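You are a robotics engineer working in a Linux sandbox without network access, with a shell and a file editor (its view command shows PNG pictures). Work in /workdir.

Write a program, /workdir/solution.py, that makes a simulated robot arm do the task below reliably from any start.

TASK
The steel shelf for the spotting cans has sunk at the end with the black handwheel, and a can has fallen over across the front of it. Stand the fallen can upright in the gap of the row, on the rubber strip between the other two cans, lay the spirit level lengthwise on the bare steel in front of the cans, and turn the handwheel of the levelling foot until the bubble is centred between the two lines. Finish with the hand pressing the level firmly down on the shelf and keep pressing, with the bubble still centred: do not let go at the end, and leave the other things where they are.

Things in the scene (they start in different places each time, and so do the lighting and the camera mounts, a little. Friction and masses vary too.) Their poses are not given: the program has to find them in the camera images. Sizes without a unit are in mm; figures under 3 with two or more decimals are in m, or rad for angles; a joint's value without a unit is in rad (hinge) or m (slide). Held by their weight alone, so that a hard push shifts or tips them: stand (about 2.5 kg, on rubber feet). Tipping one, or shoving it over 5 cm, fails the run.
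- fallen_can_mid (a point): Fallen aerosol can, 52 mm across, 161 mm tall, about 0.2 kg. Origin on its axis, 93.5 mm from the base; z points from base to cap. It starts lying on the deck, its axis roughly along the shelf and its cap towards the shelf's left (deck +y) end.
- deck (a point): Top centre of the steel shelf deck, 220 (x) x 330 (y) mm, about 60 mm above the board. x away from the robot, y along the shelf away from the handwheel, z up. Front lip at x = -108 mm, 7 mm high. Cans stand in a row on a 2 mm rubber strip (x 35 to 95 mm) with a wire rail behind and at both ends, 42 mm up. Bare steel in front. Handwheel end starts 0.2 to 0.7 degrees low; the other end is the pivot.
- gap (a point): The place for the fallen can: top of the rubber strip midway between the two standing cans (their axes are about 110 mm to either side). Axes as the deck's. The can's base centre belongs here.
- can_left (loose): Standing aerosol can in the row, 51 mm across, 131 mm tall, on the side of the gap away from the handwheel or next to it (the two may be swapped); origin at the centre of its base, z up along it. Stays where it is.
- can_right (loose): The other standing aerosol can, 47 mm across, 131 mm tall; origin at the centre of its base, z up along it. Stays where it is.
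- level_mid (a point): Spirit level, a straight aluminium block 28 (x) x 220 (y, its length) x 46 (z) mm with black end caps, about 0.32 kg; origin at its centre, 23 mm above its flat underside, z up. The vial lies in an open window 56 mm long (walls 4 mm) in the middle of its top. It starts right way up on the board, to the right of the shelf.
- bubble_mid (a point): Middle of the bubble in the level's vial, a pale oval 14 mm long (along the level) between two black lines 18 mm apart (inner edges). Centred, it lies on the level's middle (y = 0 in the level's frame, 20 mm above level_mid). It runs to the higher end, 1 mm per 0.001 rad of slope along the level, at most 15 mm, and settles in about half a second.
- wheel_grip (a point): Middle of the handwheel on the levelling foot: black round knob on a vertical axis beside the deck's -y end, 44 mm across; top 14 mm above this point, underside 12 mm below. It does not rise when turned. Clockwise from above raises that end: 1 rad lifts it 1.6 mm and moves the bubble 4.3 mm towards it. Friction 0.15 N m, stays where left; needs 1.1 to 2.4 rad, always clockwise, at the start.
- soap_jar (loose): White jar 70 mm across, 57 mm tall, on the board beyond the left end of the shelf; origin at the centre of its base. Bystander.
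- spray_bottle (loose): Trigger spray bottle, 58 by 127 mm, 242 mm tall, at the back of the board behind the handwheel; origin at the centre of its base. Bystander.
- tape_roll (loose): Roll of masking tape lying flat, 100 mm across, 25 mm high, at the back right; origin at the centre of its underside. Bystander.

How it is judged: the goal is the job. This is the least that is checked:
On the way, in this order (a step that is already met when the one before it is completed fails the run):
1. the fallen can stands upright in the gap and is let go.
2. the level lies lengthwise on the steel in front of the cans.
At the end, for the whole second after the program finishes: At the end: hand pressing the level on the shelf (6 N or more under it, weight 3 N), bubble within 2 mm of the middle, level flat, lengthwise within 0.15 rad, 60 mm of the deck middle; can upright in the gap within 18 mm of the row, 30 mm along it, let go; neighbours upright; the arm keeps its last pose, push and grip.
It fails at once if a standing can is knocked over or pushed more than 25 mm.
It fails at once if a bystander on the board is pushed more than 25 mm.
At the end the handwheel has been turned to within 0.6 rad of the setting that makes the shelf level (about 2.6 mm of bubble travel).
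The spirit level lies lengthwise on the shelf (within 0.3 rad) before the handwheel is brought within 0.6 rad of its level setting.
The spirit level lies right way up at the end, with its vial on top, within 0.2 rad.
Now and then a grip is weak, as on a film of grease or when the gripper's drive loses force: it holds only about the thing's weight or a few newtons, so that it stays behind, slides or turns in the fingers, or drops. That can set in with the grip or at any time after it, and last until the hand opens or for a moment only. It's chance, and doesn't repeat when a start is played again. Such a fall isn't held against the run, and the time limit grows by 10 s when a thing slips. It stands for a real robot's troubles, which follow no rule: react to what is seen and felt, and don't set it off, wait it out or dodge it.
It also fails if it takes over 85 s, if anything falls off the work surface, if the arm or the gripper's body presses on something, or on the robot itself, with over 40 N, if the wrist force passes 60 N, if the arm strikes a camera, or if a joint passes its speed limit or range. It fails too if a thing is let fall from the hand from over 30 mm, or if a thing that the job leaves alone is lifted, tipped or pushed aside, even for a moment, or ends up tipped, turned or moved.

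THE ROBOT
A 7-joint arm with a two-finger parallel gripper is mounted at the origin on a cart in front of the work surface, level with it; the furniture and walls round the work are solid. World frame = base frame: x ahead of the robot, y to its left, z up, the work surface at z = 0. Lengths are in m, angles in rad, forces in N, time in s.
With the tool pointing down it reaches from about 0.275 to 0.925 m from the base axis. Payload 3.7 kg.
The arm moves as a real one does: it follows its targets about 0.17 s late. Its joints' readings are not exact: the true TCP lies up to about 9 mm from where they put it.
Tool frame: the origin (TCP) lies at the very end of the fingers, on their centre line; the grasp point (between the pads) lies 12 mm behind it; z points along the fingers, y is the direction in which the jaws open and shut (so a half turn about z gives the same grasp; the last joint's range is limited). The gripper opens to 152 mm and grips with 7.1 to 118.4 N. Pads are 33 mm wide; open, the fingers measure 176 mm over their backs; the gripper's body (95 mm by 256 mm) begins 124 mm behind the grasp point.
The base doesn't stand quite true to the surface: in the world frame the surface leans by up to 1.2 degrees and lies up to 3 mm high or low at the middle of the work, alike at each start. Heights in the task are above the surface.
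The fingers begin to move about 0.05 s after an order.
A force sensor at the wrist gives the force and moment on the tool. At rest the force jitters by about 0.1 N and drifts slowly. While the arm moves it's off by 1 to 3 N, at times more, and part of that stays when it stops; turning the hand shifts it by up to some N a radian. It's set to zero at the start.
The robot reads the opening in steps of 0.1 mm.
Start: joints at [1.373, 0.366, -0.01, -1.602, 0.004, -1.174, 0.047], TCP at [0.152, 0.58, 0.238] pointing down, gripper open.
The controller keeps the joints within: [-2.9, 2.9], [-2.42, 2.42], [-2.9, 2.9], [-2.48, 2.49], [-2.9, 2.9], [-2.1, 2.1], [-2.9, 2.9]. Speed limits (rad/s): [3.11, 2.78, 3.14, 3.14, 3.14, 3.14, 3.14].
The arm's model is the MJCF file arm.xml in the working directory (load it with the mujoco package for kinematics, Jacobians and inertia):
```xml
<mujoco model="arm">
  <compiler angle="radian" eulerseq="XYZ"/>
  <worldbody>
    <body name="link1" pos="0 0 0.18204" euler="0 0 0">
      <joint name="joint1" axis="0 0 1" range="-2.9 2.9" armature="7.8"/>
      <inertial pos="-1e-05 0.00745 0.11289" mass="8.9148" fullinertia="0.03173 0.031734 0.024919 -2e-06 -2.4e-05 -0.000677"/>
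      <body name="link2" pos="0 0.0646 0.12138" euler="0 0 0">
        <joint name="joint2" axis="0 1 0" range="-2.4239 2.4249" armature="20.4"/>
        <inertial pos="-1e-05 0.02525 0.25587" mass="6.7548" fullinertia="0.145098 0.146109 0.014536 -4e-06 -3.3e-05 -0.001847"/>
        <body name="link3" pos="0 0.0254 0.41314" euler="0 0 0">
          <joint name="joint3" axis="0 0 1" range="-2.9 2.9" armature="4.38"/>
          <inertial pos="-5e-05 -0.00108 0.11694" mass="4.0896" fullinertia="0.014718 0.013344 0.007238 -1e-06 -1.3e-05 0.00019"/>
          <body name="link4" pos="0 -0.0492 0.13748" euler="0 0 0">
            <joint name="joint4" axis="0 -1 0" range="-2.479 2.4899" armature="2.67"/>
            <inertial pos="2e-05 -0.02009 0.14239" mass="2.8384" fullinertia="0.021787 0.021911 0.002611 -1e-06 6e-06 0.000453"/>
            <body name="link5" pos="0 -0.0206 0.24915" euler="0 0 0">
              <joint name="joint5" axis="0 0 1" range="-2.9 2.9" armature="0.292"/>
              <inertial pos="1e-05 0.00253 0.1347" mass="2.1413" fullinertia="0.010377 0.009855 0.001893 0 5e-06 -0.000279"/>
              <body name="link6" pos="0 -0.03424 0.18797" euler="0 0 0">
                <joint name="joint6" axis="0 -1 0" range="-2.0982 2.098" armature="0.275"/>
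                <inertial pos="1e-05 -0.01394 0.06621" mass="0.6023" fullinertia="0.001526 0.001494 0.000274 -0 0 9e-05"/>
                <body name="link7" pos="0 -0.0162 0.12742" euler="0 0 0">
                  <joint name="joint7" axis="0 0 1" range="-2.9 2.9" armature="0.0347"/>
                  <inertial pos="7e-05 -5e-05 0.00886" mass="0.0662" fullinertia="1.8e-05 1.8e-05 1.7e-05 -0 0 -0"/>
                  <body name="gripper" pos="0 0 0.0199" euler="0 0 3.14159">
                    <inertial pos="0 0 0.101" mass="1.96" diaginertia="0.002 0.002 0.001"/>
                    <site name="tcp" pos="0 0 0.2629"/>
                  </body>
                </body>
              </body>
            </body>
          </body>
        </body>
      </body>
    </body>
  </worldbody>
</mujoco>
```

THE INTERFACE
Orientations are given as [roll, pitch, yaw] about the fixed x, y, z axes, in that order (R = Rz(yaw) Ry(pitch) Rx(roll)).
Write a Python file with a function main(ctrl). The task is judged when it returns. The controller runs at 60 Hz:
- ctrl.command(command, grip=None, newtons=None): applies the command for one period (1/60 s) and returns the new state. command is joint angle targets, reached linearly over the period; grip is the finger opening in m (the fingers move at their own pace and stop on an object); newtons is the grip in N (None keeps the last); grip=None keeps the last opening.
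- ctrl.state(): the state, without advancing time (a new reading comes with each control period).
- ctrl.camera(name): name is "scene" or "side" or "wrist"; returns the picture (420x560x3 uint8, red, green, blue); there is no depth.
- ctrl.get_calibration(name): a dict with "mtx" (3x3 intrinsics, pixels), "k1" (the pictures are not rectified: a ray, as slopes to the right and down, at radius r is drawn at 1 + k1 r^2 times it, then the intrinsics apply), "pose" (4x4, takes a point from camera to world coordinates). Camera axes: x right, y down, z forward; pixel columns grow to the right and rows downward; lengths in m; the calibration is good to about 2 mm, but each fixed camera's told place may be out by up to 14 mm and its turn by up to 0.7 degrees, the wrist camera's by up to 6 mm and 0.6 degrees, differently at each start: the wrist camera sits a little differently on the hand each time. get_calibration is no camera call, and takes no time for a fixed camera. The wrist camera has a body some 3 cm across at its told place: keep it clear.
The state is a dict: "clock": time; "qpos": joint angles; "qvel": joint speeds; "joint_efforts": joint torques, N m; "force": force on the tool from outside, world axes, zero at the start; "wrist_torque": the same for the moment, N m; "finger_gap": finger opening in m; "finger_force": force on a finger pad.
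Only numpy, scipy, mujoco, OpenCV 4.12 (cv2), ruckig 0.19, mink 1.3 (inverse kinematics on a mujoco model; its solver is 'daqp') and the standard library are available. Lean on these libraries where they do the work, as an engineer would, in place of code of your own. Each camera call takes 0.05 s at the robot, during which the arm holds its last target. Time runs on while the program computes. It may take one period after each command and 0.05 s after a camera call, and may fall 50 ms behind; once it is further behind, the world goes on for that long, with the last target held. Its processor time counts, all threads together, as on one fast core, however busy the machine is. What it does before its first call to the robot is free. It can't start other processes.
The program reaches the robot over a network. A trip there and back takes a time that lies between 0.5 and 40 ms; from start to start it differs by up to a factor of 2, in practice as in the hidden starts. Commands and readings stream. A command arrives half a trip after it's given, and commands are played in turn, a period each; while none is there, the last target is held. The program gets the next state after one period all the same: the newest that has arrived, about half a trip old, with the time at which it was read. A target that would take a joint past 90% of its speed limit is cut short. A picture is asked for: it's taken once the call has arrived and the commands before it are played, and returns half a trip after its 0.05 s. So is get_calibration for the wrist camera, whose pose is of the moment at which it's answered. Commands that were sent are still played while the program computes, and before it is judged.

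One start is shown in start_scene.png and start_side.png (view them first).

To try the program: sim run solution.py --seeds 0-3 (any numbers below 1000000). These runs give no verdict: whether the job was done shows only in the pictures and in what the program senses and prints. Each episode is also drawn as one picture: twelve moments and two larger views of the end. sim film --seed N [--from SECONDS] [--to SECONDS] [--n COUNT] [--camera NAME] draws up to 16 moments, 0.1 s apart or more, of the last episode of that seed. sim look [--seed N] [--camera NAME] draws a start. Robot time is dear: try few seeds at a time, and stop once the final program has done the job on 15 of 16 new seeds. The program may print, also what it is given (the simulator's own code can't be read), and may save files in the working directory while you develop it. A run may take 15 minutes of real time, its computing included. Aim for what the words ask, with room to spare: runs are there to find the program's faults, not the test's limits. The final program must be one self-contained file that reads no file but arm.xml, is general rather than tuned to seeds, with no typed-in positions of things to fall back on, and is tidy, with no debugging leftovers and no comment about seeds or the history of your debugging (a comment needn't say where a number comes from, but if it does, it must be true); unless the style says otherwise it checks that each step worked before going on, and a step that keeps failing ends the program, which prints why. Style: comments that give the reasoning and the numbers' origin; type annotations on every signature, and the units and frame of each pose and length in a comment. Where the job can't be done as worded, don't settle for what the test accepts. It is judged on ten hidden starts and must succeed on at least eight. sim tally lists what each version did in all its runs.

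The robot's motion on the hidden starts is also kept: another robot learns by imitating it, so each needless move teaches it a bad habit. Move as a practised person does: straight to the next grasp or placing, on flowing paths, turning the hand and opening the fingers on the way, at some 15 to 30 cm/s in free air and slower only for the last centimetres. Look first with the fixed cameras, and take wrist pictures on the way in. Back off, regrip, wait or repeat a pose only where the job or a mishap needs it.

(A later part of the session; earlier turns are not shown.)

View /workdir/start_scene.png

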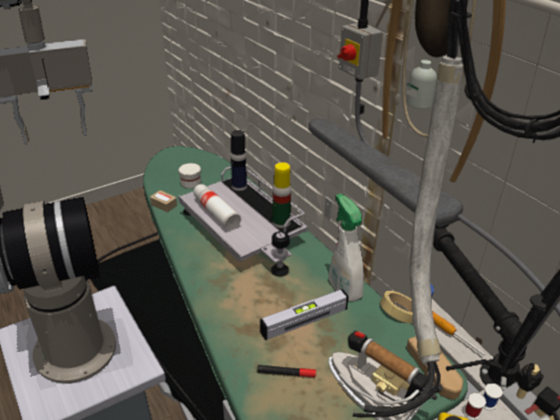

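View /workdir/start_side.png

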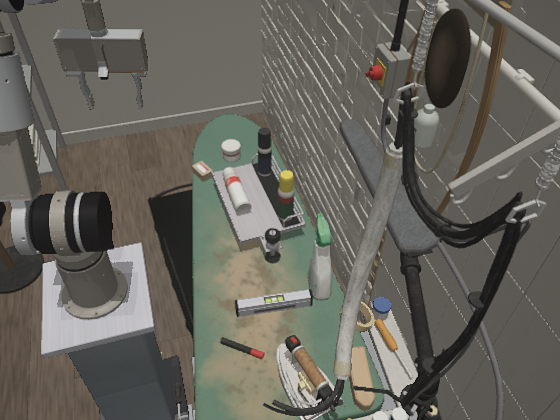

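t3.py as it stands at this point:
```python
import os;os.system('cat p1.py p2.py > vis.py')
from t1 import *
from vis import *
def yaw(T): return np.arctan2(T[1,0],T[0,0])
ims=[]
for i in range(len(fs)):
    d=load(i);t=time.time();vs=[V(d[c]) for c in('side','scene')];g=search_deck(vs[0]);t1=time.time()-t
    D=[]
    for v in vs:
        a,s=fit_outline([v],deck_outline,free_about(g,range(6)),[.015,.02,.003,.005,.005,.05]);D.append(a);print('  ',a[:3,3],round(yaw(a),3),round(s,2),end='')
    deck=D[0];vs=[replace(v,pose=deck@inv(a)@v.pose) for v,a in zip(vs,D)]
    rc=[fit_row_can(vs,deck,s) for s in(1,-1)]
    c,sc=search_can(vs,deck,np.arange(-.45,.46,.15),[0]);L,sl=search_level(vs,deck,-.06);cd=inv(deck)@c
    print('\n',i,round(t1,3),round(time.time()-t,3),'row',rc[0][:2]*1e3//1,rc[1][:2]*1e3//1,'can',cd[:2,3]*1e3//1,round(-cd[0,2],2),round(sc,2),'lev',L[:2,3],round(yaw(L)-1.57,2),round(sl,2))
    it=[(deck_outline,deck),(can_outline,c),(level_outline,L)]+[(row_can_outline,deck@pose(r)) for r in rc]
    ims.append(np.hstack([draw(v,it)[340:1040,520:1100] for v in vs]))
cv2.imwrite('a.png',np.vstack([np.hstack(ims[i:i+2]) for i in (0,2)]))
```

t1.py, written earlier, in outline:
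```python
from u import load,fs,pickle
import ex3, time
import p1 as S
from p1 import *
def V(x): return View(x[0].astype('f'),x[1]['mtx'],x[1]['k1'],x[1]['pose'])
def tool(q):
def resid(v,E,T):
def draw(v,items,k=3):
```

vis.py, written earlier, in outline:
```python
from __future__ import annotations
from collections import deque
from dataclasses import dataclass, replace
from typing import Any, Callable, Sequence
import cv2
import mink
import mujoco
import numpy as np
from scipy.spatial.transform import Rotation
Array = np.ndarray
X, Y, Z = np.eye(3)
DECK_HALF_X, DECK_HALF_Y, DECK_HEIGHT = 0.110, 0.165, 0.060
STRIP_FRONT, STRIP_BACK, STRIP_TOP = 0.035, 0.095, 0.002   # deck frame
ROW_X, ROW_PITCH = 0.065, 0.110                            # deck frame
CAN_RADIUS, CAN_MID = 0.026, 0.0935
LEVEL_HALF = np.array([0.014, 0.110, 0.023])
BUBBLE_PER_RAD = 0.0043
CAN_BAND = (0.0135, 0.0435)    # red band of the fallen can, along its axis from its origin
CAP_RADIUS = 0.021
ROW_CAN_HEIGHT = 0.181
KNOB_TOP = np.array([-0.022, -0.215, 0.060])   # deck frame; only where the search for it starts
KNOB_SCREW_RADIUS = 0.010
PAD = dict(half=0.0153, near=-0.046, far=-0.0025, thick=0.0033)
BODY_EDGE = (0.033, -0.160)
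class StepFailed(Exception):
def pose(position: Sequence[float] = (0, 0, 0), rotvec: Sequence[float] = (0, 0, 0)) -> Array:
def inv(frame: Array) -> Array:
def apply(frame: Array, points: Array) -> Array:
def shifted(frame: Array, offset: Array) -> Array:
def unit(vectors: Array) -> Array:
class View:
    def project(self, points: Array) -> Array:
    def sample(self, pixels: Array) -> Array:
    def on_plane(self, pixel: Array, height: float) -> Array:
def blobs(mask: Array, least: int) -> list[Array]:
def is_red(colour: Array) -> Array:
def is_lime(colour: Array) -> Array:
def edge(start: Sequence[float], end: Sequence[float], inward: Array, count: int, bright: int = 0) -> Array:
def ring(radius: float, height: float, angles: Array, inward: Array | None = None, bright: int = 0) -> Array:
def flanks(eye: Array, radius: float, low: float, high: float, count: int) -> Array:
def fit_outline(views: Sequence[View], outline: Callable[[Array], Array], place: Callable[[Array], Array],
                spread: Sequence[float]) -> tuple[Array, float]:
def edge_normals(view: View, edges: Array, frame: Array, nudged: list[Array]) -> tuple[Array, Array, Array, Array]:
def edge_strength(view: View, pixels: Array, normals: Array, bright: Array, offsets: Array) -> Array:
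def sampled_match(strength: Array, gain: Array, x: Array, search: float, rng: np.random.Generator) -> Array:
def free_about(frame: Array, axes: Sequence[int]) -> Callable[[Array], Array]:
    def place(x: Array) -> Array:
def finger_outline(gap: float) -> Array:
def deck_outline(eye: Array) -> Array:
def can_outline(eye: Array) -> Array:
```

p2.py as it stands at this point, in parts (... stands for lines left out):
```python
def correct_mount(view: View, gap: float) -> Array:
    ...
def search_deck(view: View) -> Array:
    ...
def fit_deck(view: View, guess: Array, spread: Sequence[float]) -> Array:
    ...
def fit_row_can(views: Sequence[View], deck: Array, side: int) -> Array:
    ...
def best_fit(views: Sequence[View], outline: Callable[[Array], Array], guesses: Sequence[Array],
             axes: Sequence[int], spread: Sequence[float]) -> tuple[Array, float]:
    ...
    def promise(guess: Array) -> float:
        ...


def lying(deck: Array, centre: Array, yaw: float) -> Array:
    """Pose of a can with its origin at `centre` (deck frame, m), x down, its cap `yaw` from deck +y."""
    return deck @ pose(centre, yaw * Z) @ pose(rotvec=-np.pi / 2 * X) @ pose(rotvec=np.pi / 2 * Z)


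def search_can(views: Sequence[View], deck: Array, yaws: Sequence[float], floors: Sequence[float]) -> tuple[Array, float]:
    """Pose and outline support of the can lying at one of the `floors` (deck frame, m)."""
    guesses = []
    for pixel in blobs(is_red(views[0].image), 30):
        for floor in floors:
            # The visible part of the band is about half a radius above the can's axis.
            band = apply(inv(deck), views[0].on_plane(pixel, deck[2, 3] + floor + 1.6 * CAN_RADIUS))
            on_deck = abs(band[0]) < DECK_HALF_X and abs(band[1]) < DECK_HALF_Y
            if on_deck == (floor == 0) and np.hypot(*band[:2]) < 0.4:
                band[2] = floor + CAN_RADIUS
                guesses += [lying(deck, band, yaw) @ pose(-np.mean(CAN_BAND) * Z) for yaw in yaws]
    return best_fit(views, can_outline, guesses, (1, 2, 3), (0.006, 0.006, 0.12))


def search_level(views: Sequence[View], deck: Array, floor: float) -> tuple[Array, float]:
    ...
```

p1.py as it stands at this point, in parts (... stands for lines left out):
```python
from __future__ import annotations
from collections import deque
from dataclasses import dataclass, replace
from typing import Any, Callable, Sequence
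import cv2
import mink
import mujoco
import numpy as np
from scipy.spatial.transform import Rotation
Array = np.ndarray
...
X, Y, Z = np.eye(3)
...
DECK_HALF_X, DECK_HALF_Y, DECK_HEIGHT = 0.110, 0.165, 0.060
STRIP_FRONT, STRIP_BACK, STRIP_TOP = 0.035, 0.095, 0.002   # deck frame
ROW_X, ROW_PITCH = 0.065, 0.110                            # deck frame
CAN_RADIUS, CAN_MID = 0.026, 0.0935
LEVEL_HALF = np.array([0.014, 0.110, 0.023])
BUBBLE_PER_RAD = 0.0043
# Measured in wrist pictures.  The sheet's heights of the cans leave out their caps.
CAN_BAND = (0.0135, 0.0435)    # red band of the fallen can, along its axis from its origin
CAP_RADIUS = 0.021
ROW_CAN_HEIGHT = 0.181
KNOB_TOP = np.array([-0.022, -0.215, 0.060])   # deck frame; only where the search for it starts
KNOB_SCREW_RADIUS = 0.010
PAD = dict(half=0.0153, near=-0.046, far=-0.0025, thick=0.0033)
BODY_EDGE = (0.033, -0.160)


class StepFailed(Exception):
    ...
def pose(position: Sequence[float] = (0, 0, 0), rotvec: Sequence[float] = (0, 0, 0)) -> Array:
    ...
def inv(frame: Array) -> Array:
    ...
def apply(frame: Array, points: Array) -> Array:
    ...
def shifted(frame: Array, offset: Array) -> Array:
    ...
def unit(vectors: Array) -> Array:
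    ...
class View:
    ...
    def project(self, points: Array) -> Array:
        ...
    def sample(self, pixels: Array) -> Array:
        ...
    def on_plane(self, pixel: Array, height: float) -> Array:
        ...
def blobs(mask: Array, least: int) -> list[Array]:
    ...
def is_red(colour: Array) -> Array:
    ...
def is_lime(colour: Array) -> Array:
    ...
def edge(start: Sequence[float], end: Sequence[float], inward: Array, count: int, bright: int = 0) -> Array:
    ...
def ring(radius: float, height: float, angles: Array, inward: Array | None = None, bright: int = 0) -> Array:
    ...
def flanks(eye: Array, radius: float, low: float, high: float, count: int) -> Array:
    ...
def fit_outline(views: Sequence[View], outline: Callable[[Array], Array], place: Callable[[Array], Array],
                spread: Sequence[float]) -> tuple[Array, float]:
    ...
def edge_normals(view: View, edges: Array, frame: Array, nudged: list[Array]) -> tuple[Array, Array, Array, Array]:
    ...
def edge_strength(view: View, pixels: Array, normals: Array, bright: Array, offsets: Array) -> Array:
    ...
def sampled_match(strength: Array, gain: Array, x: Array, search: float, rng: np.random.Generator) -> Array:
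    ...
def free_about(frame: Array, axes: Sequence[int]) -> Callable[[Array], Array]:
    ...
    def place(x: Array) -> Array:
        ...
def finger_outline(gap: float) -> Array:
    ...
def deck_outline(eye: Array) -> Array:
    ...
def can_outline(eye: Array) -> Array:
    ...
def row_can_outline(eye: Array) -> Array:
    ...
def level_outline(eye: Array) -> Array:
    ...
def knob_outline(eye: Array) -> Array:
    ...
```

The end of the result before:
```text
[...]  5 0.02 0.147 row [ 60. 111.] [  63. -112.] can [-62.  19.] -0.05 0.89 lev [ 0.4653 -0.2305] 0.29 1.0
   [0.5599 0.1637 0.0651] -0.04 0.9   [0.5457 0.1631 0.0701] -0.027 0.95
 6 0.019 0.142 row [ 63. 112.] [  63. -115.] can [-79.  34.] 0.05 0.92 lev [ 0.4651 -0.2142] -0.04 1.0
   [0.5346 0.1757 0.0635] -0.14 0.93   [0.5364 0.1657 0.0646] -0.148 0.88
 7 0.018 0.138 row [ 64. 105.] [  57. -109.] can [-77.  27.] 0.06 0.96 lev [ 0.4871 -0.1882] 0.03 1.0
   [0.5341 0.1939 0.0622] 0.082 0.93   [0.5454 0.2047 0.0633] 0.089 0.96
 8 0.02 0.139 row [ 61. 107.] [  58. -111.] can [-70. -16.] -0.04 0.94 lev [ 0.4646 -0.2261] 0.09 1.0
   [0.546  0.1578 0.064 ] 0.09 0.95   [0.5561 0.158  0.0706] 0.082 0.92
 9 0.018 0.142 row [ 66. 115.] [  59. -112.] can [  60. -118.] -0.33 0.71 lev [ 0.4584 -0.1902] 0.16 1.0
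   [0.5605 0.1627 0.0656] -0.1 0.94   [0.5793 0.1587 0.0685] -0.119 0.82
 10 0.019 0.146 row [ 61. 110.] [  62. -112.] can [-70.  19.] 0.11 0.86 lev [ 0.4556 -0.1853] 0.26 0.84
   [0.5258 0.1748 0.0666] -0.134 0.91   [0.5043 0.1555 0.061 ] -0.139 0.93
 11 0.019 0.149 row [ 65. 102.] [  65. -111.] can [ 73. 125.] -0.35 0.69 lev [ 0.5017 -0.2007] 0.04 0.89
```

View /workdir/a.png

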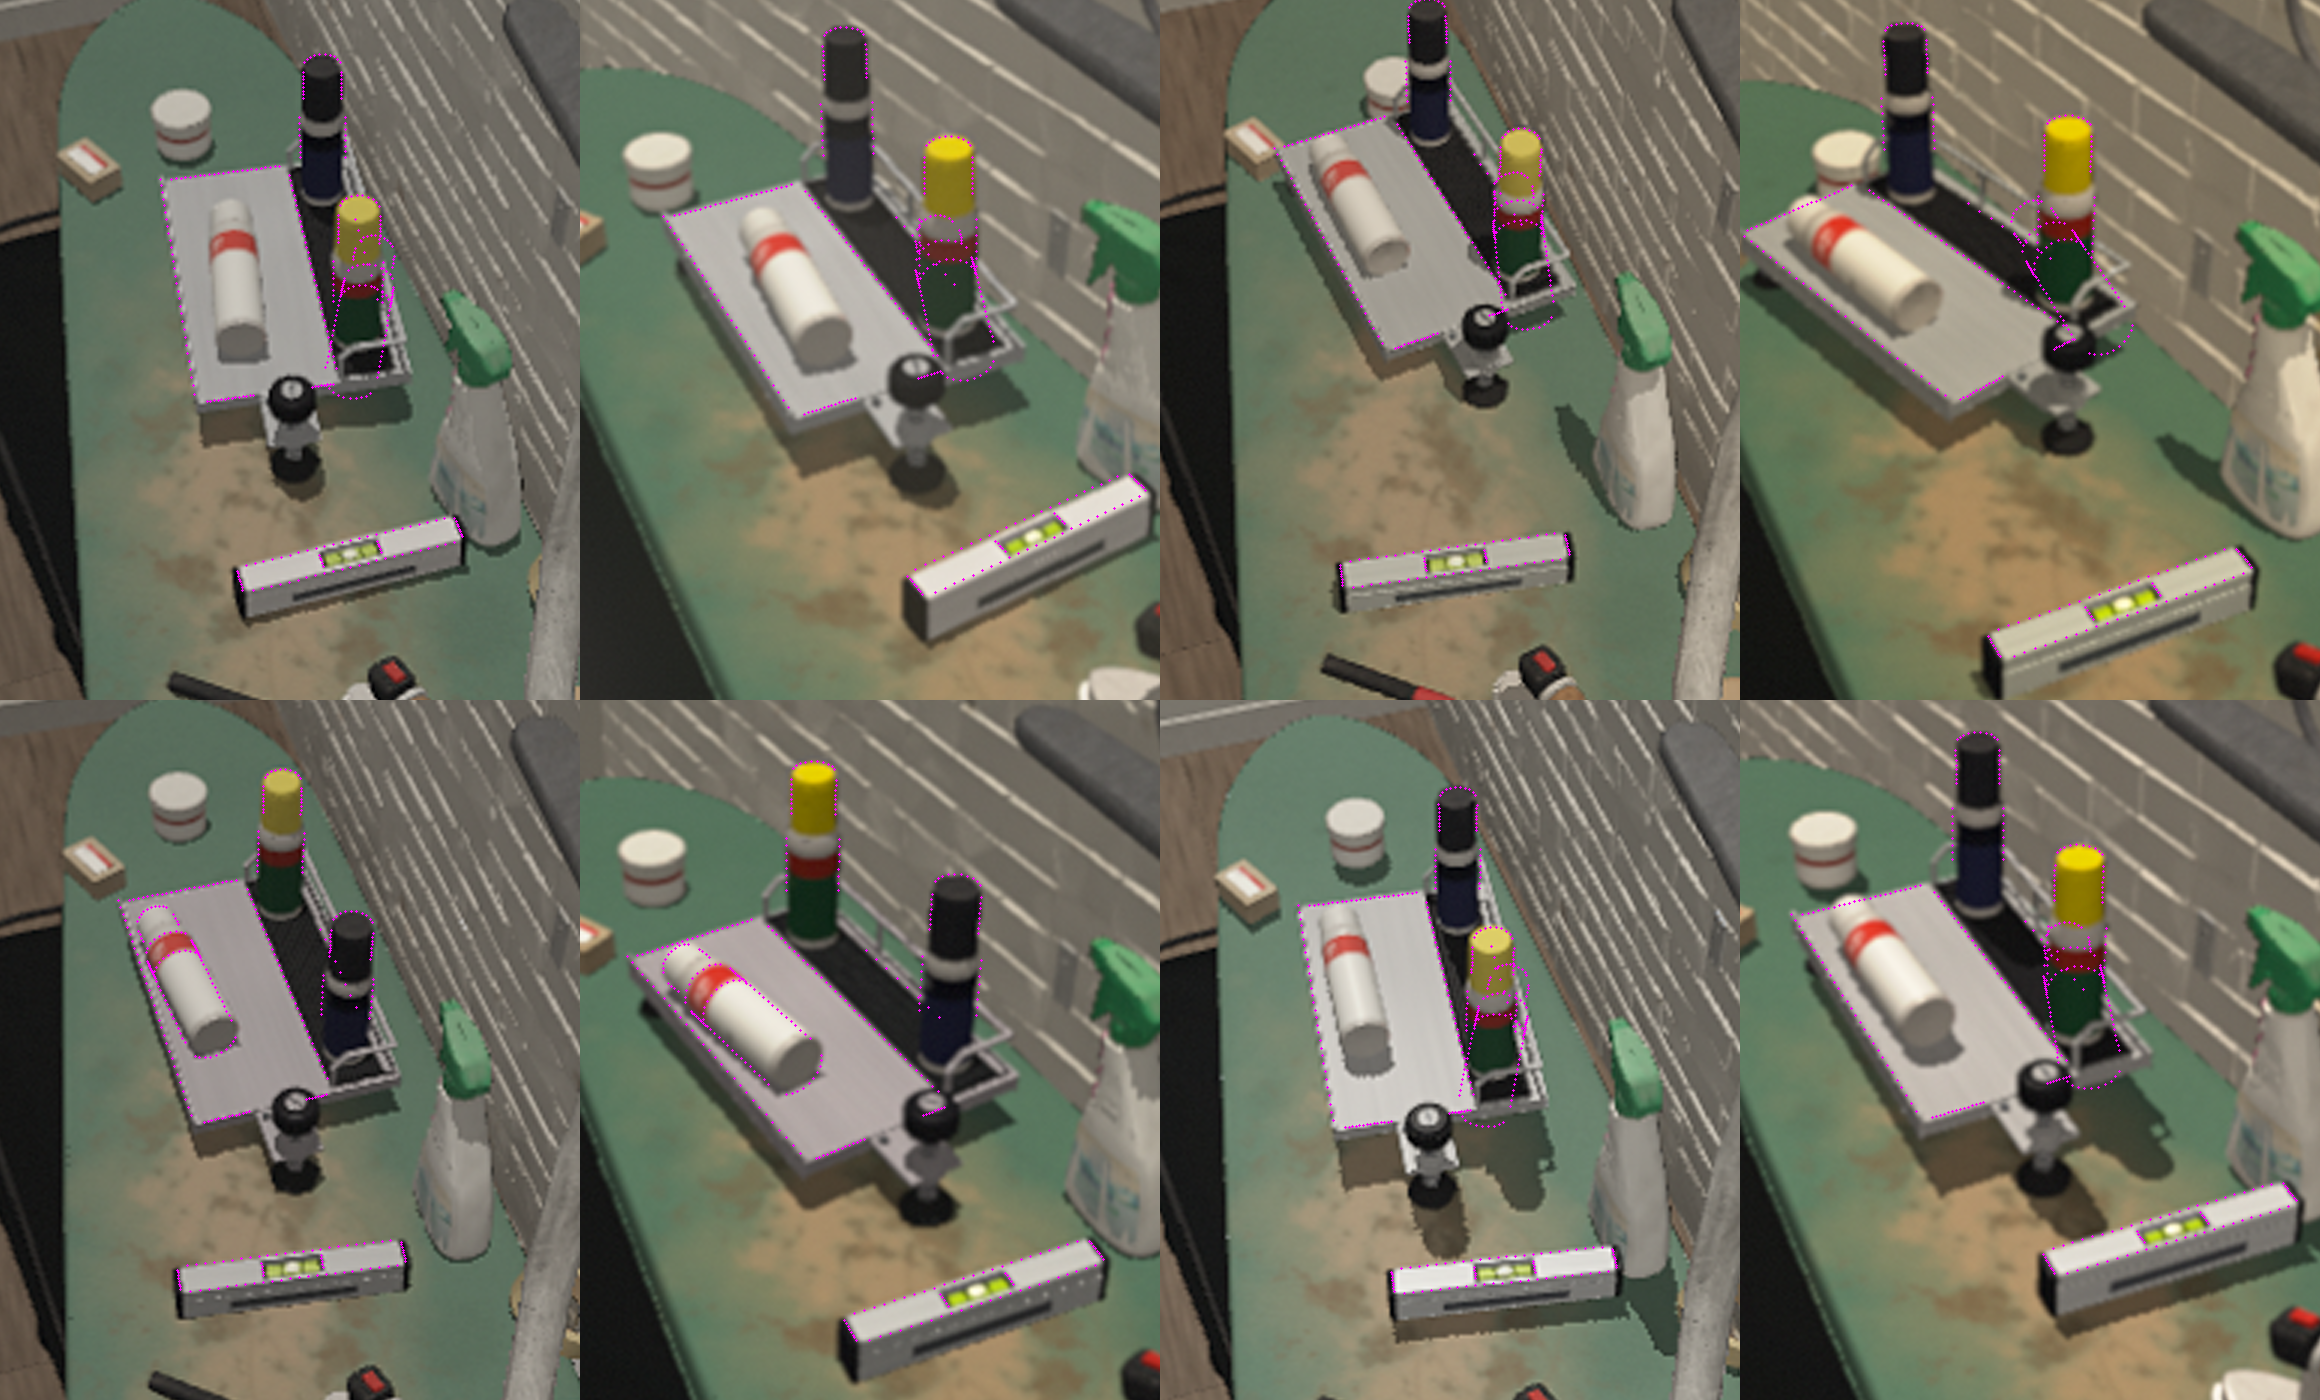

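```bash
cd /workdir; python - <<'E'
s=open('p2.py').read()
s=s.replace('''    return best_fit(views, can_outline, guesses, (1, 2, 3)''','''    guesses = [guess for guess in guesses if looks_like_can(views[0], guess)]
    return best_fit(views, can_outline, guesses, (1, 2, 3)''')
s=s.replace('''def search_can(''','''def looks_like_can(view: View, can: Array) -> bool:
    """Whether the picture shows a red band and a white body there; other things are red too."""
    eye = apply(inv(can), view.pose[:3, 3])
    heights = np.concatenate([np.mean(CAN_BAND) + np.linspace(-0.008, 0.008, 5), np.linspace(-0.06, 0.0, 9)])
    across = np.array([-0.5, 0, 0.5]) + np.arctan2(eye[1], eye[0])
    points = np.array([ring(CAN_RADIUS, height, across)[:, :3] for height in heights])
    colours = view.sample(view.project(apply(can, points)))
    white = (np.ptp(colours, axis=-1) < 0.3 * colours.max(-1)) & (colours.max(-1) > 70)
    return is_red(colours[:5]).mean() > 0.3 and white[5:].mean() > 0.7


def search_can(''')
open('p2.py','w').write(s)
E
python t3.py | grep row; cat > t4.py <<'E'
from t1 import *
from vis import *
o,l=pickle.load(open('ex3.pkl','rb'))
d=o[0];v=V(d['wrist']);T=tool(d['state']['qpos']);M=correct_mount(replace(v,pose=inv(T)@v.pose),d['state']['finger_gap'])
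g=pose([.5389,.147,.0623],-.144*Z);ims=[]
for i in (1,2,3,4,5,6):
    v=replace(V(o[i]['wrist']),pose=tool(o[i]['state']['qpos'])@M)
    deck,s=fit_outline([v],deck_outline,free_about(g,range(6)),[.012,.012,.005,.012,.012,.02])
    print(i,deck[:3,3],Rotation.from_matrix(deck[:3,:3]).as_rotvec(),round(s,2))
    r=resid(v,deck_outline(apply(inv(deck),v.pose[:3,3])),deck)
    if len(r)==120: print('  ',[round(np.median(x),2) for x in np.split(r,[36,44,74,98,112])])
    c,sc=search_can([v],deck,np.arange(-.45,.46,.15),[0]);print('  can',(inv(deck)@c)[:3,3],(inv(deck)@c)[0,2],sc)
    r=resid(v,can_outline(apply(inv(c),v.pose[:3,3])),c)
    if len(r)==96: print('  ',[round(np.median(x),2) for x in np.split(r,[14,28,38,48,52,56,66,76,86])])
    k,sk=fit_outline([v],knob_outline,free_about(deck@pose(KNOB_TOP),(0,1)),[.004,.004]);print('  knob',(inv(deck)@k)[:3,3],k[:3,3],sk,resid(v,knob_outline(0),k).mean() if sk else 0)
    L,sl=search_level([v],deck,-.06)
    if sl:
        L,sl=fit_outline([v],level_outline,free_about(L,(0,1,2,5)),[.002,.002,.005,.01]);print('  lev',L[:3,3],sl)
        r=resid(v,level_outline(0),L)
        if len(r)==74: print('  ',[round(np.median(x),2) for x in np.split(r,[24,32,37,61,69])])
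    ims.append(draw(v,[(deck_outline,deck),(can_outline,c),(knob_outline,k),(level_outline,L)],2)[:640])
cv2.imwrite('a.png',np.vstack([np.hstack(ims[i:i+2]) for i in (0,2,4)]))
E
python t4.py
```

View /workdir/a.png

```text
 0 0.024 0.141 row [ 67. 109.] [  63. -110.] can [-53. -24.] -0.09 0.86 lev [ 0.4978 -0.2068] -0.04 0.87
 1 0.018 0.138 row [ 60. 110.] [  61. -117.] can [-64.  22.] -0.02 0.95 lev [ 0.4585 -0.2279] -0.14 0.99
 2 0.018 0.129 row [ 60. 106.] [  61. -117.] can [-76.   7.] 0.08 0.94 lev [ 0.4765 -0.2127] -0.12 1.0
 3 0.018 0.13 row [ 64. 104.] [  59. -112.] can [-69.  15.] 0.02 0.87 lev [ 0.5311 -0.184 ] -0.17 0.99
 4 0.018 0.128 row [ 60. 105.] [  58. -107.] can [-74.  31.] 0.06 0.96 lev [ 0.4734 -0.2013] -0.26 0.93
 5 0.018 0.13 row [ 60. 111.] [  63. -112.] can [-62.  19.] -0.05 0.89 lev [ 0.4653 -0.2305] 0.29 1.0
 6 0.018 0.134 row [ 63. 112.] [  63. -115.] can [-79.  34.] 0.05 0.92 lev [ 0.4651 -0.2142] -0.04 1.0
 7 0.018 0.125 row [ 64. 105.] [  57. -109.] can [-77.  27.] 0.06 0.96 lev [ 0.4871 -0.1882] 0.03 1.0
 8 0.017 0.122 row [ 61. 107.] [  58. -111.] can [-70. -16.] -0.03 0.95 lev [ 0.4646 -0.2261] 0.09 1.0
 9 0.018 0.128 row [ 66. 115.] [  59. -112.] can [-76.  26.] 0.07 0.86 lev [ 0.4584 -0.1902] 0.16 1.0
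 10 0.017 0.13 row [ 61. 110.] [  62. -112.] can [-71.  18.] 0.1 0.95 lev [ 0.4556 -0.1853] 0.26 0.84
 11 0.017 0.13 row [ 65. 102.] [  65. -111.] can [-66.  -8.] 0.07 0.86 lev [ 0.5017 -0.2007] 0.04 0.89
1 [0.558  0.1554 0.0651] [ 0.0196 -0.0147 -0.1396] 1.0
  can [-0.0505 -0.0229  0.026 ] 0.09679869286804547 0.7741935483870968
  knob [-0.022 -0.215  0.06 ] [ 0.5054 -0.0555  0.1204] 0.0 0
2 [0.5591 0.1523 0.0674] [ 0.0124 -0.0103 -0.1365] 1.0
  can [-0.0501 -0.0241  0.026 ] 0.06584096819696826 0.8333333333333334
   [np.float64(0.24), np.float64(0.0), np.float64(1.17), np.float64(0.27), np.float64(-0.39), np.float64(-2.73), np.float64(2.75), np.float64(-2.48), np.float64(0.3), np.float64(0.76)]
  knob [-0.0215 -0.2151  0.06  ] [ 0.5079 -0.0585  0.1244] 1.0 -0.29008328083104323
  lev [ 0.5211 -0.2038  0.0241] 1.0
3 [0.5585 0.1491 0.068 ] [ 0.0117 -0.0088 -0.1351] 0.99
   [np.float64(-0.15), np.float64(-0.34), np.float64(-0.03), np.float64(-0.21), np.float64(-0.0), np.float64(-0.17)]
  can [-0.0481 -0.0236  0.026 ] 0.060435348064535904 0.71875
   [np.float64(0.25), np.float64(-0.13), np.float64(-0.53), np.float64(1.57), np.float64(-1.92), np.float64(-1.96), np.float64(2.75), np.float64(-2.25), np.float64(-0.13), np.float64(1.11)]
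  knob [-0.0217 -0.2148  0.06  ] [ 0.5075 -0.0615  0.1252] 1.0 -0.18486877251416445
  lev [ 0.5206 -0.2065  0.0248] 1.0
   [np.float64(0.08), np.float64(0.17), np.float64(0.09), np.float64(0.59), np.float64(0.55), np.float64(-0.21)]
4 [0.5561 0.1399 0.066 ] [-0.0004 -0.0078 -0.1364] 0.92
  can [-0.5324 -0.2142 -0.0618] 0.007826084186060237 0.0
  knob [-0.0216 -0.2095  0.06  ] [ 0.5057 -0.0647  0.1258] 1.0 -0.14819211808831564
  lev [ 0.5186 -0.2091  0.0258] 1.0
   [np.float64(-0.18), np.float64(0.23), np.float64(-0.23), np.float64(-0.24), np.float64(0.52), np.float64(-0.4)]
5 [0.5565 0.153  0.0698] [ 0.0013 -0.0132 -0.1422] 0.91
   [np.float64(-0.3), np.float64(-0.5), np.float64(-0.23), np.float64(-0.04), np.float64(1.27), np.float64(-0.03)]
  can [-0.052  -0.0243  0.026 ] 0.08195711391926401 0.8958333333333334
   [np.float64(0.01), np.float64(0.64), np.float64(1.68), np.float64(-0.73), np.float64(-1.33), np.float64(-2.71), np.float64(0.7), np.float64(-1.39), np.float64(-0.57), np.float64(1.75)]
  knob [-0.0204 -0.215   0.06  ] [ 0.505 -0.057  0.129] 1.0 0.06304176997634516
  lev [ 0.5173 -0.2007  0.0302] 0.7972972972972973
   [np.float64(0.2), np.float64(0.12), np.float64(0.06), np.float64(0.31), np.float64(2.04), np.float64(-0.43)]
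6 [0.5588 0.1527 0.0679] [-0.0015  0.0004 -0.1395] 0.58
  can [-0.0499 -0.0252  0.026 ] 0.07912776591225139 0.5520833333333334
   [np.float64(0.39), np.float64(1.37), np.float64(0.19), np.float64(0.63), np.float64(-1.58), np.float64(0.99), np.float64(0.45), np.float64(-0.67), np.float64(-0.14), np.float64(0.53)]
  knob [-0.0218 -0.215   0.06  ] [ 0.5074 -0.0571  0.1283] 1.0 -0.17451219293954118
  lev [ 0.5212 -0.2015  0.0289] 1.0
   [np.float64(0.04), np.float64(0.51), np.float64(-0.56), np.float64(0.22), np.float64(0.61), np.float64(-0.68)]
```

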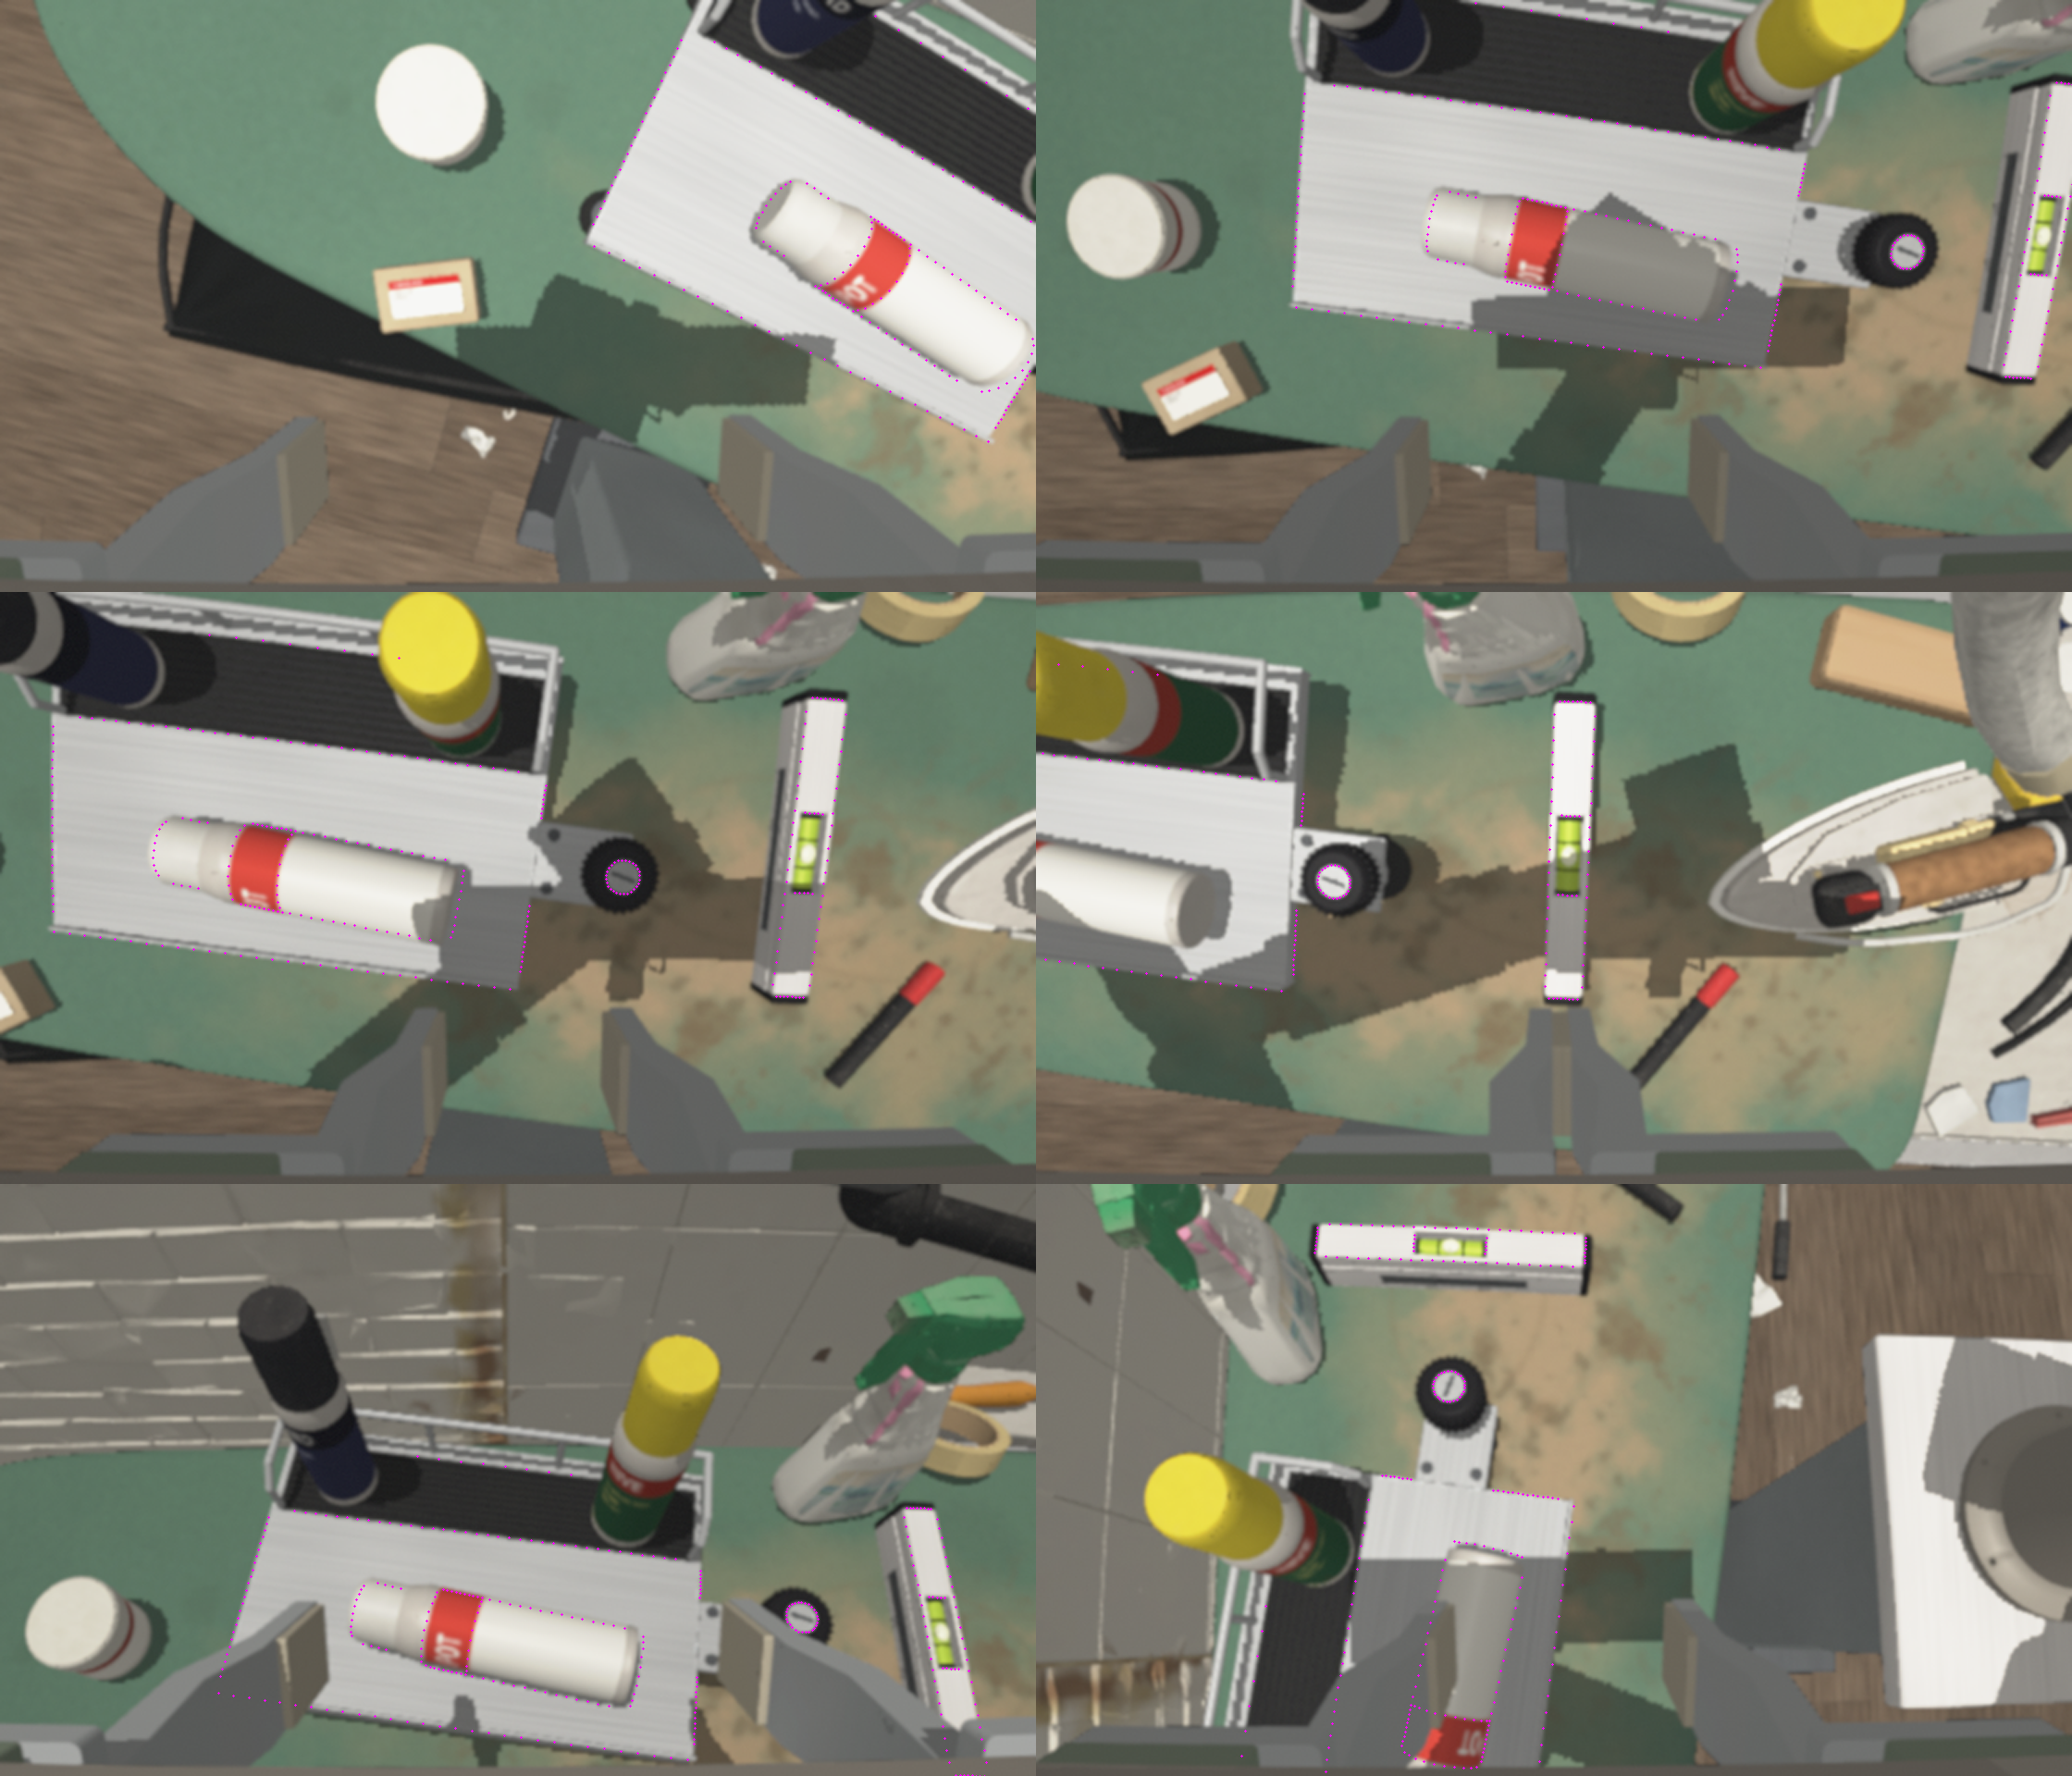

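```bash
cd /workdir; sed -i 's/^CAN_BAND = (0.0135, 0.0435)/CAN_BAND = (0.017, 0.046)/; s/^CAP_RADIUS = .*/CAP_RADIUS = 0.022/; s/-0.022, -0.215/-0.0215, -0.215/' p1.py
cat > p3.py <<'E'


# ---------------------------------------------------------------- the arm
PERIOD = 1 / 60
FREE_SPEED, NEAR_SPEED = 0.26, 0.09   # m/s
SPIN = 1.3                            # rad/s
SWIVEL = 1.2


class ElbowTask(mink.Task):
    """Holds the elbow at an angle (rad, positive to the left) about the line from shoulder to wrist."""

    def __init__(self) -> None:
        super().__init__(cost=np.array([0.02]), gain=0.15)
        self.target = 0.0

    @staticmethod
    def swivel(data: mujoco.MjData) -> tuple[float, Array]:
        """The angle, and its gradient (rad/m) with respect to the elbow's position."""
        shoulder = data.body("link2").xpos[2] * Z
        elbow, axis = data.body("link4").xpos - shoulder, unit(data.body("link6").xpos - shoulder)
        left = unit(np.array([-axis[1], axis[0], 0]))
        up = unit(Z - axis[2] * axis)
        a, b = elbow @ left, elbow @ up
        return float(np.arctan2(a, b)), (b * left - a * up) / (a * a + b * b)

    def compute_error(self, configuration: mink.Configuration) -> Array:
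        return np.array([self.swivel(configuration.data)[0] - self.target])

    def compute_jacobian(self, configuration: mink.Configuration) -> Array:
        jacobian = np.zeros((3, 7))
        mujoco.mj_jacBody(configuration.model, configuration.data, jacobian, None, configuration.model.body("link4").id)
        return (self.swivel(configuration.data)[1] @ jacobian)[None]


MODEL = mujoco.MjModel.from_xml_path("arm.xml")


class Arm:
    """Streams smooth tool motions.

    A move feeds a straight line into a 0.3 s moving average, which rounds the corners and the
    starts and stops.  It returns when the line is fed in, so that successive moves flow together.
    """
    WINDOW = np.hanning(20)[1:-1] / np.hanning(20).sum()

    def __init__(self, ctrl: Any) -> None:
        self.ctrl = ctrl
        self.state = ctrl.state()
        self.sensed = mink.Configuration(MODEL)
        self.planned = mink.Configuration(MODEL, np.array(self.state["qpos"]))
        self.hand = mink.FrameTask("tcp", "site", position_cost=1.0, orientation_cost=0.4)
        self.elbow = ElbowTask()
        self.limits = [mink.ConfigurationLimit(MODEL, min_distance_from_limits=0.03),
                       mink.VelocityLimit(MODEL, {MODEL.joint(i).name: 2.2 for i in range(7)})]
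        self.swivel = self.elbow.swivel(self.planned.data)[0]
        self.grip, self.newtons = float(self.state["finger_gap"]), 40.0   # m, N
        self.forces = deque([self.state["force"]], maxlen=4)
        self.watch: Callable[[], None] | None = None   # called each period; may raise
        self.queue: deque[Array] = deque(maxlen=len(self.WINDOW))
        self.goal = self.tool()
        self.rest_at(self.goal)

    def tool(self) -> Array:
        """Tool pose by the joints' readings."""
        self.sensed.update(np.array(self.state["qpos"]))
        return self.sensed.get_transform_frame_to_world("tcp", "site").as_matrix()

    def force(self) -> Array:
        """Force on the tool (N, world axes), averaged over four readings."""
        return np.mean(self.forces, axis=0)

    def rest_at(self, goal: Array) -> None:
        """Drop what is left of the motion and aim at this tool pose from now on."""
        self.queue.clear()
        for _ in self.WINDOW:
            self.feed(goal)

    def feed(self, goal: Array) -> None:
        self.goal = goal
        self.queue.append(np.append(goal[:3].ravel(), self.swivel))

    def step(self, goal: Array | None = None) -> None:
        """One control period."""
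        self.feed(self.goal if goal is None else goal)
        mean = self.WINDOW @ np.array(self.queue)
        target = np.vstack([mean[:12].reshape(3, 4), [0, 0, 0, 1]])
        left, _, right = np.linalg.svd(target[:3, :3])   # back to a true rotation
        target[:3, :3] = left @ right
        self.hand.set_target(mink.SE3.from_matrix(target))
        self.elbow.target = mean[12]
        velocity = mink.solve_ik(self.planned, [self.hand, self.elbow], PERIOD, "daqp", damping=2e-4, limits=self.limits)
        self.planned.integrate_inplace(velocity, PERIOD)
        self.state = self.ctrl.command(self.planned.q, grip=self.grip, newtons=self.newtons)
        self.forces.append(self.state["force"])
        if self.watch:
            self.watch()

    def move(self, goal: Array, speed: float = FREE_SPEED, grip: float | None = None,
             swivel: float | None = None) -> None:
        """Go straight to a tool pose at `speed` (m/s), changing opening (m) and swivel (rad) on the way."""
        start = self.goal
        shift = goal[:3, 3] - start[:3, 3]
        turn = Rotation.from_matrix(start[:3, :3].T @ goal[:3, :3]).as_rotvec()
        count = max(1, round(max(np.linalg.norm(shift) / speed, np.linalg.norm(turn) / SPIN) / PERIOD))
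        grips = np.linspace(self.grip, self.grip if grip is None else grip, count + 1)
        swivels = np.linspace(self.swivel, self.swivel if swivel is None else swivel, count + 1)
        for i in range(1, count + 1):
            self.grip, self.swivel = float(grips[i]), float(swivels[i])
            self.step(shifted(start @ pose(rotvec=turn * i / count), shift * i / count))

    def wait(self, seconds: float) -> None:
        for _ in range(round(seconds / PERIOD)):
            self.step()

    def arrive(self, tolerance: float = 0.002) -> None:
        """Let the motion run out, until the tool is within `tolerance` (m) of its goal."""
        self.wait(len(self.WINDOW) * PERIOD)
        for _ in range(60):
            if np.linalg.norm(self.tool()[:3, 3] - self.goal[:3, 3]) < tolerance:
                return
            self.step()
        if np.linalg.norm(self.tool()[:3, 3] - self.goal[:3, 3]) > 0.008:
            raise StepFailed("the arm does not reach its goal")


def hand_down(yaw: float) -> Array:
    """Tool pointing down, with its x axis (the camera's side) `yaw` (rad) from the x axis."""
    return pose(rotvec=yaw * Z) @ pose(rotvec=np.pi * X)
E
cat p1.py p2.py p3.py > ex5.py; cat >> ex5.py <<'E'
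import pickle,time
def main(ctrl):
    a=Arm(ctrl);log=[]
    a.watch=lambda: log.append((a.state['clock'],a.goal[:3,3].copy(),a.tool()[:3,3],np.array(a.state['force'])))
    deck=pose([.5585,.151,.0675],[.011,-.009,-.137])
    D=lambda p,y: deck@pose(p)@hand_down(y)
    a.move(D([-.12,.15,.16],1.2),grip=.03,swivel=1.2)
    # body end over the left can's cap
    a.move(D([-.047,.11,.14],np.pi/2));a.move(D([-.047,.11,.062],np.pi/2),.1);a.arrive();a.wait(.3)
    def probe(v,F,depth):
        f0=a.force()[2];g=a.goal.copy();k=len(log)
        for i in range(int(depth/v*60)):
            a.rest_at(shifted(g,-Z*v*i/60));a.step()
            if a.force()[2]-f0>F: break
        a.wait(1.2)
        for t,g,p,f in log[k::6][-24:]: print(round(t,2),(apply(inv(deck),g)*1e3).round(1),(apply(inv(deck),p)*1e3).round(1),(f-[0,0,f0]).round(1))
        print()
    probe(.008,1.5,.04)
    a.move(D([-.047,.11,.08],np.pi/2),.1);a.move(D([-.1,.11,.08],.7));a.move(D([-.02,.12,.06],0));a.move(D([-.02,.12,.015],0),.1);a.arrive();a.wait(.3)
    probe(.008,3,.03)
    a.move(shifted(a.goal,-.001*Z),.01);a.wait(1);print(a.force());a.wait(2);print(a.force())
E
sim run ex5.py --seeds 0
```

```text
seed 0: ran (20.57 s)
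  peaks (forces smoothed over 0.04 s; joint_speed as a share of its limit): {'wrist_N': 35.65, 'joint_speed': 0.49}
  printed:
    7.18 [-47.2 109.6  31.6] [-47.4 110.   32.9] [-0.5  0.3  0.5]
    7.28 [-47.3 109.6  30.8] [-47.5 110.   32.1] [-0.2  0.2  0.3]
    7.38 [-47.3 109.6  30. ] [-47.5 110.   31.3] [-0.3 -0.   0.4]
    7.48 [-47.3 109.6  29.2] [-47.5 110.   30.5] [-0.2  0.2  0.3]
    7.58 [-47.3 109.6  28.4] [-47.5 109.9  29.7] [-0.   0.2  0.2]
    7.68 [-47.3 109.6  27.6] [-47.2 109.5  28.9] [-0.4  0.1  0.4]
    7.78 [-47.3 109.6  26.8] [-47.1 109.3  28.1] [-0.1  0.3  0.1]
    7.88 [-47.3 109.6  26. ] [-47.1 109.3  27.3] [-0.2  0.1  0.6]
    7.98 [-47.3 109.6  25.2] [-47.1 109.4  26.5] [-0.4  0.   0.3]
    8.08 [-47.3 109.6  24.4] [-47.2 109.4  25.7] [-0.2  0.3  0.4]
    8.18 [-47.3 109.6  23.6] [-47.2 109.4  24.9] [-0.3  0.2  0.4]
    8.28 [-47.3 109.5  22.8] [-47.2 109.5  24.1] [-0.3  0.1  0.4]
    8.38 [-47.3 109.5  22.1] [-47.3 109.5  23.3] [-0.5  0.1  0.6]
    8.48 [-47.3 109.5  22.1] [-47.3 109.5  22.6] [-0.4  0.   0.5]
    8.58 [-47.3 109.5  22.1] [-47.4 109.5  22.2] [-0.3  0.2  0.3]
    8.68 [-47.3 109.5  22.1] [-47.4 109.6  22. ] [-0.4  0.1  0.4]
    8.78 [-47.3 109.5  22.1] [-47.4 109.7  21.9] [-0.2  0.2  0.3]
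    8.88 [-47.3 109.5  22.1] [-47.4 109.7  21.9] [-0.4  0.1  0.3]
    8.98 [-47.3 109.5  22.1] [-47.4 109.7  21.8] [-0.4  0.   0.6]
    9.08 [-47.3 109.5  22.1] [-47.4 109.7  21.8] [-0.5  0.1  0.4]
    9.18 [-47.3 109.5  22.1] [-47.4 109.7  21.8] [-0.4  0.   0.5]
    9.28 [-47.3 109.5  22.1] [-47.4 109.7  21.7] [-0.3  0.1  0.5]
    9.38 [-47.3 109.5  22.1] [-47.4 109.7  21.7] [-0.3  0.2  0.4]
    9.48 [-47.3 109.5  22.1] [-47.4 109.7  21.7] [-0.3  0.1  0.5]
    
    13.82 [-20.1 119.9   4.6] [-19.  118.7   7.3] [ 2.1 -3.  -0.1]
    13.92 [-20.1 119.9   3.8] [-19.3 119.    5.8] [ 1.7 -2.8 -0.3]
    14.02 [-20.1 119.9   3. ] [-19.6 119.3   4.7] [ 1.9 -2.6  0. ]
    14.12 [-20.1 119.9   2.2] [-19.7 119.4   3.7] [ 2.1 -2.8  0.1]
    14.22 [-20.1 119.8   1.4] [-19.8 119.5   2.8] [ 2.1 -2.7 -0.1]
    14.32 [-20.1 119.8   0.6] [-19.9 119.5   2. ] [ 1.9 -2.6  0.1]
    14.42 [-20.1 119.8  -0.2] [-19.9 119.6   1.2] [ 2.2 -2.6 -0. ]
    14.52 [-20.1 119.8  -1. ] [-20.  119.6   0.3] [ 2.  -2.6  0. ]
    14.62 [-20.1 119.8  -1.8] [-20.  119.6  -0.5] [ 2.1 -2.9 -0. ]
    14.72 [-20.1 119.8  -2.6] [-20.  119.7  -1.3] [ 2.1 -2.9 -0.1]
    14.82 [-20.2 119.8  -3.4] [-20.1 119.7  -2.1] [ 2.  -2.7 -0. ]
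    14.92 [-20.2 119.8  -4.2] [-20.1 119.7  -2.9] [ 2.1 -2.9  0.3]
    15.02 [-20.2 119.8  -4.6] [-20.1 119.7  -3.1] [ 0.6 -2.8 12.3]
    15.12 [-20.2 119.8  -4.6] [-20.1 119.7  -3.2] [ 0.4 -3.2 17.5]
    15.22 [-20.2 119.8  -4.6] [-20.1 119.7  -3.2] [-0.1 -3.5 20.4]
    15.32 [-20.2 119.8  -4.6] [-20.1 119.7  -3.2] [-0.4 -3.9 22.3]
    15.42 [-20.2 119.8  -4.6] [-20.1 119.7  -3.2] [-0.9 -4.  23.5]
    15.52 [-20.2 119.8  -4.6] [-20.1 119.7  -3.3] [-0.9 -4.1 24.3]
    15.62 [-20.2 119.8  -4.6] [-20.1 119.7  -3.3] [-0.8 -4.1 24.9]
    15.72 [-20.2 119.8  -4.6] [-20.  119.7  -3.3] [-0.9 -4.1 25.2]
    15.82 [-20.2 119.8  -4.6] [-20.1 119.7  -3.3] [-1.  -4.2 25.5]
    15.92 [-20.2 119.8  -4.6] [-20.1 119.7  -3.3] [-1.1 -4.2 25.6]
    16.02 [-20.2 119.8  -4.6] [-20.  119.7  -3.3] [-1.  -4.1 25.7]
    16.12 [-20.2 119.8  -4.6] [-20.  119.7  -3.3] [-1.  -4.2 25.8]
    
    [-2.42392709 -4.3319989  35.24147476]
    [-2.36666598 -4.22895491 35.44737651]
seed 0 drawn, picture: /workdir/pics/film_20_0.png
1 run
```

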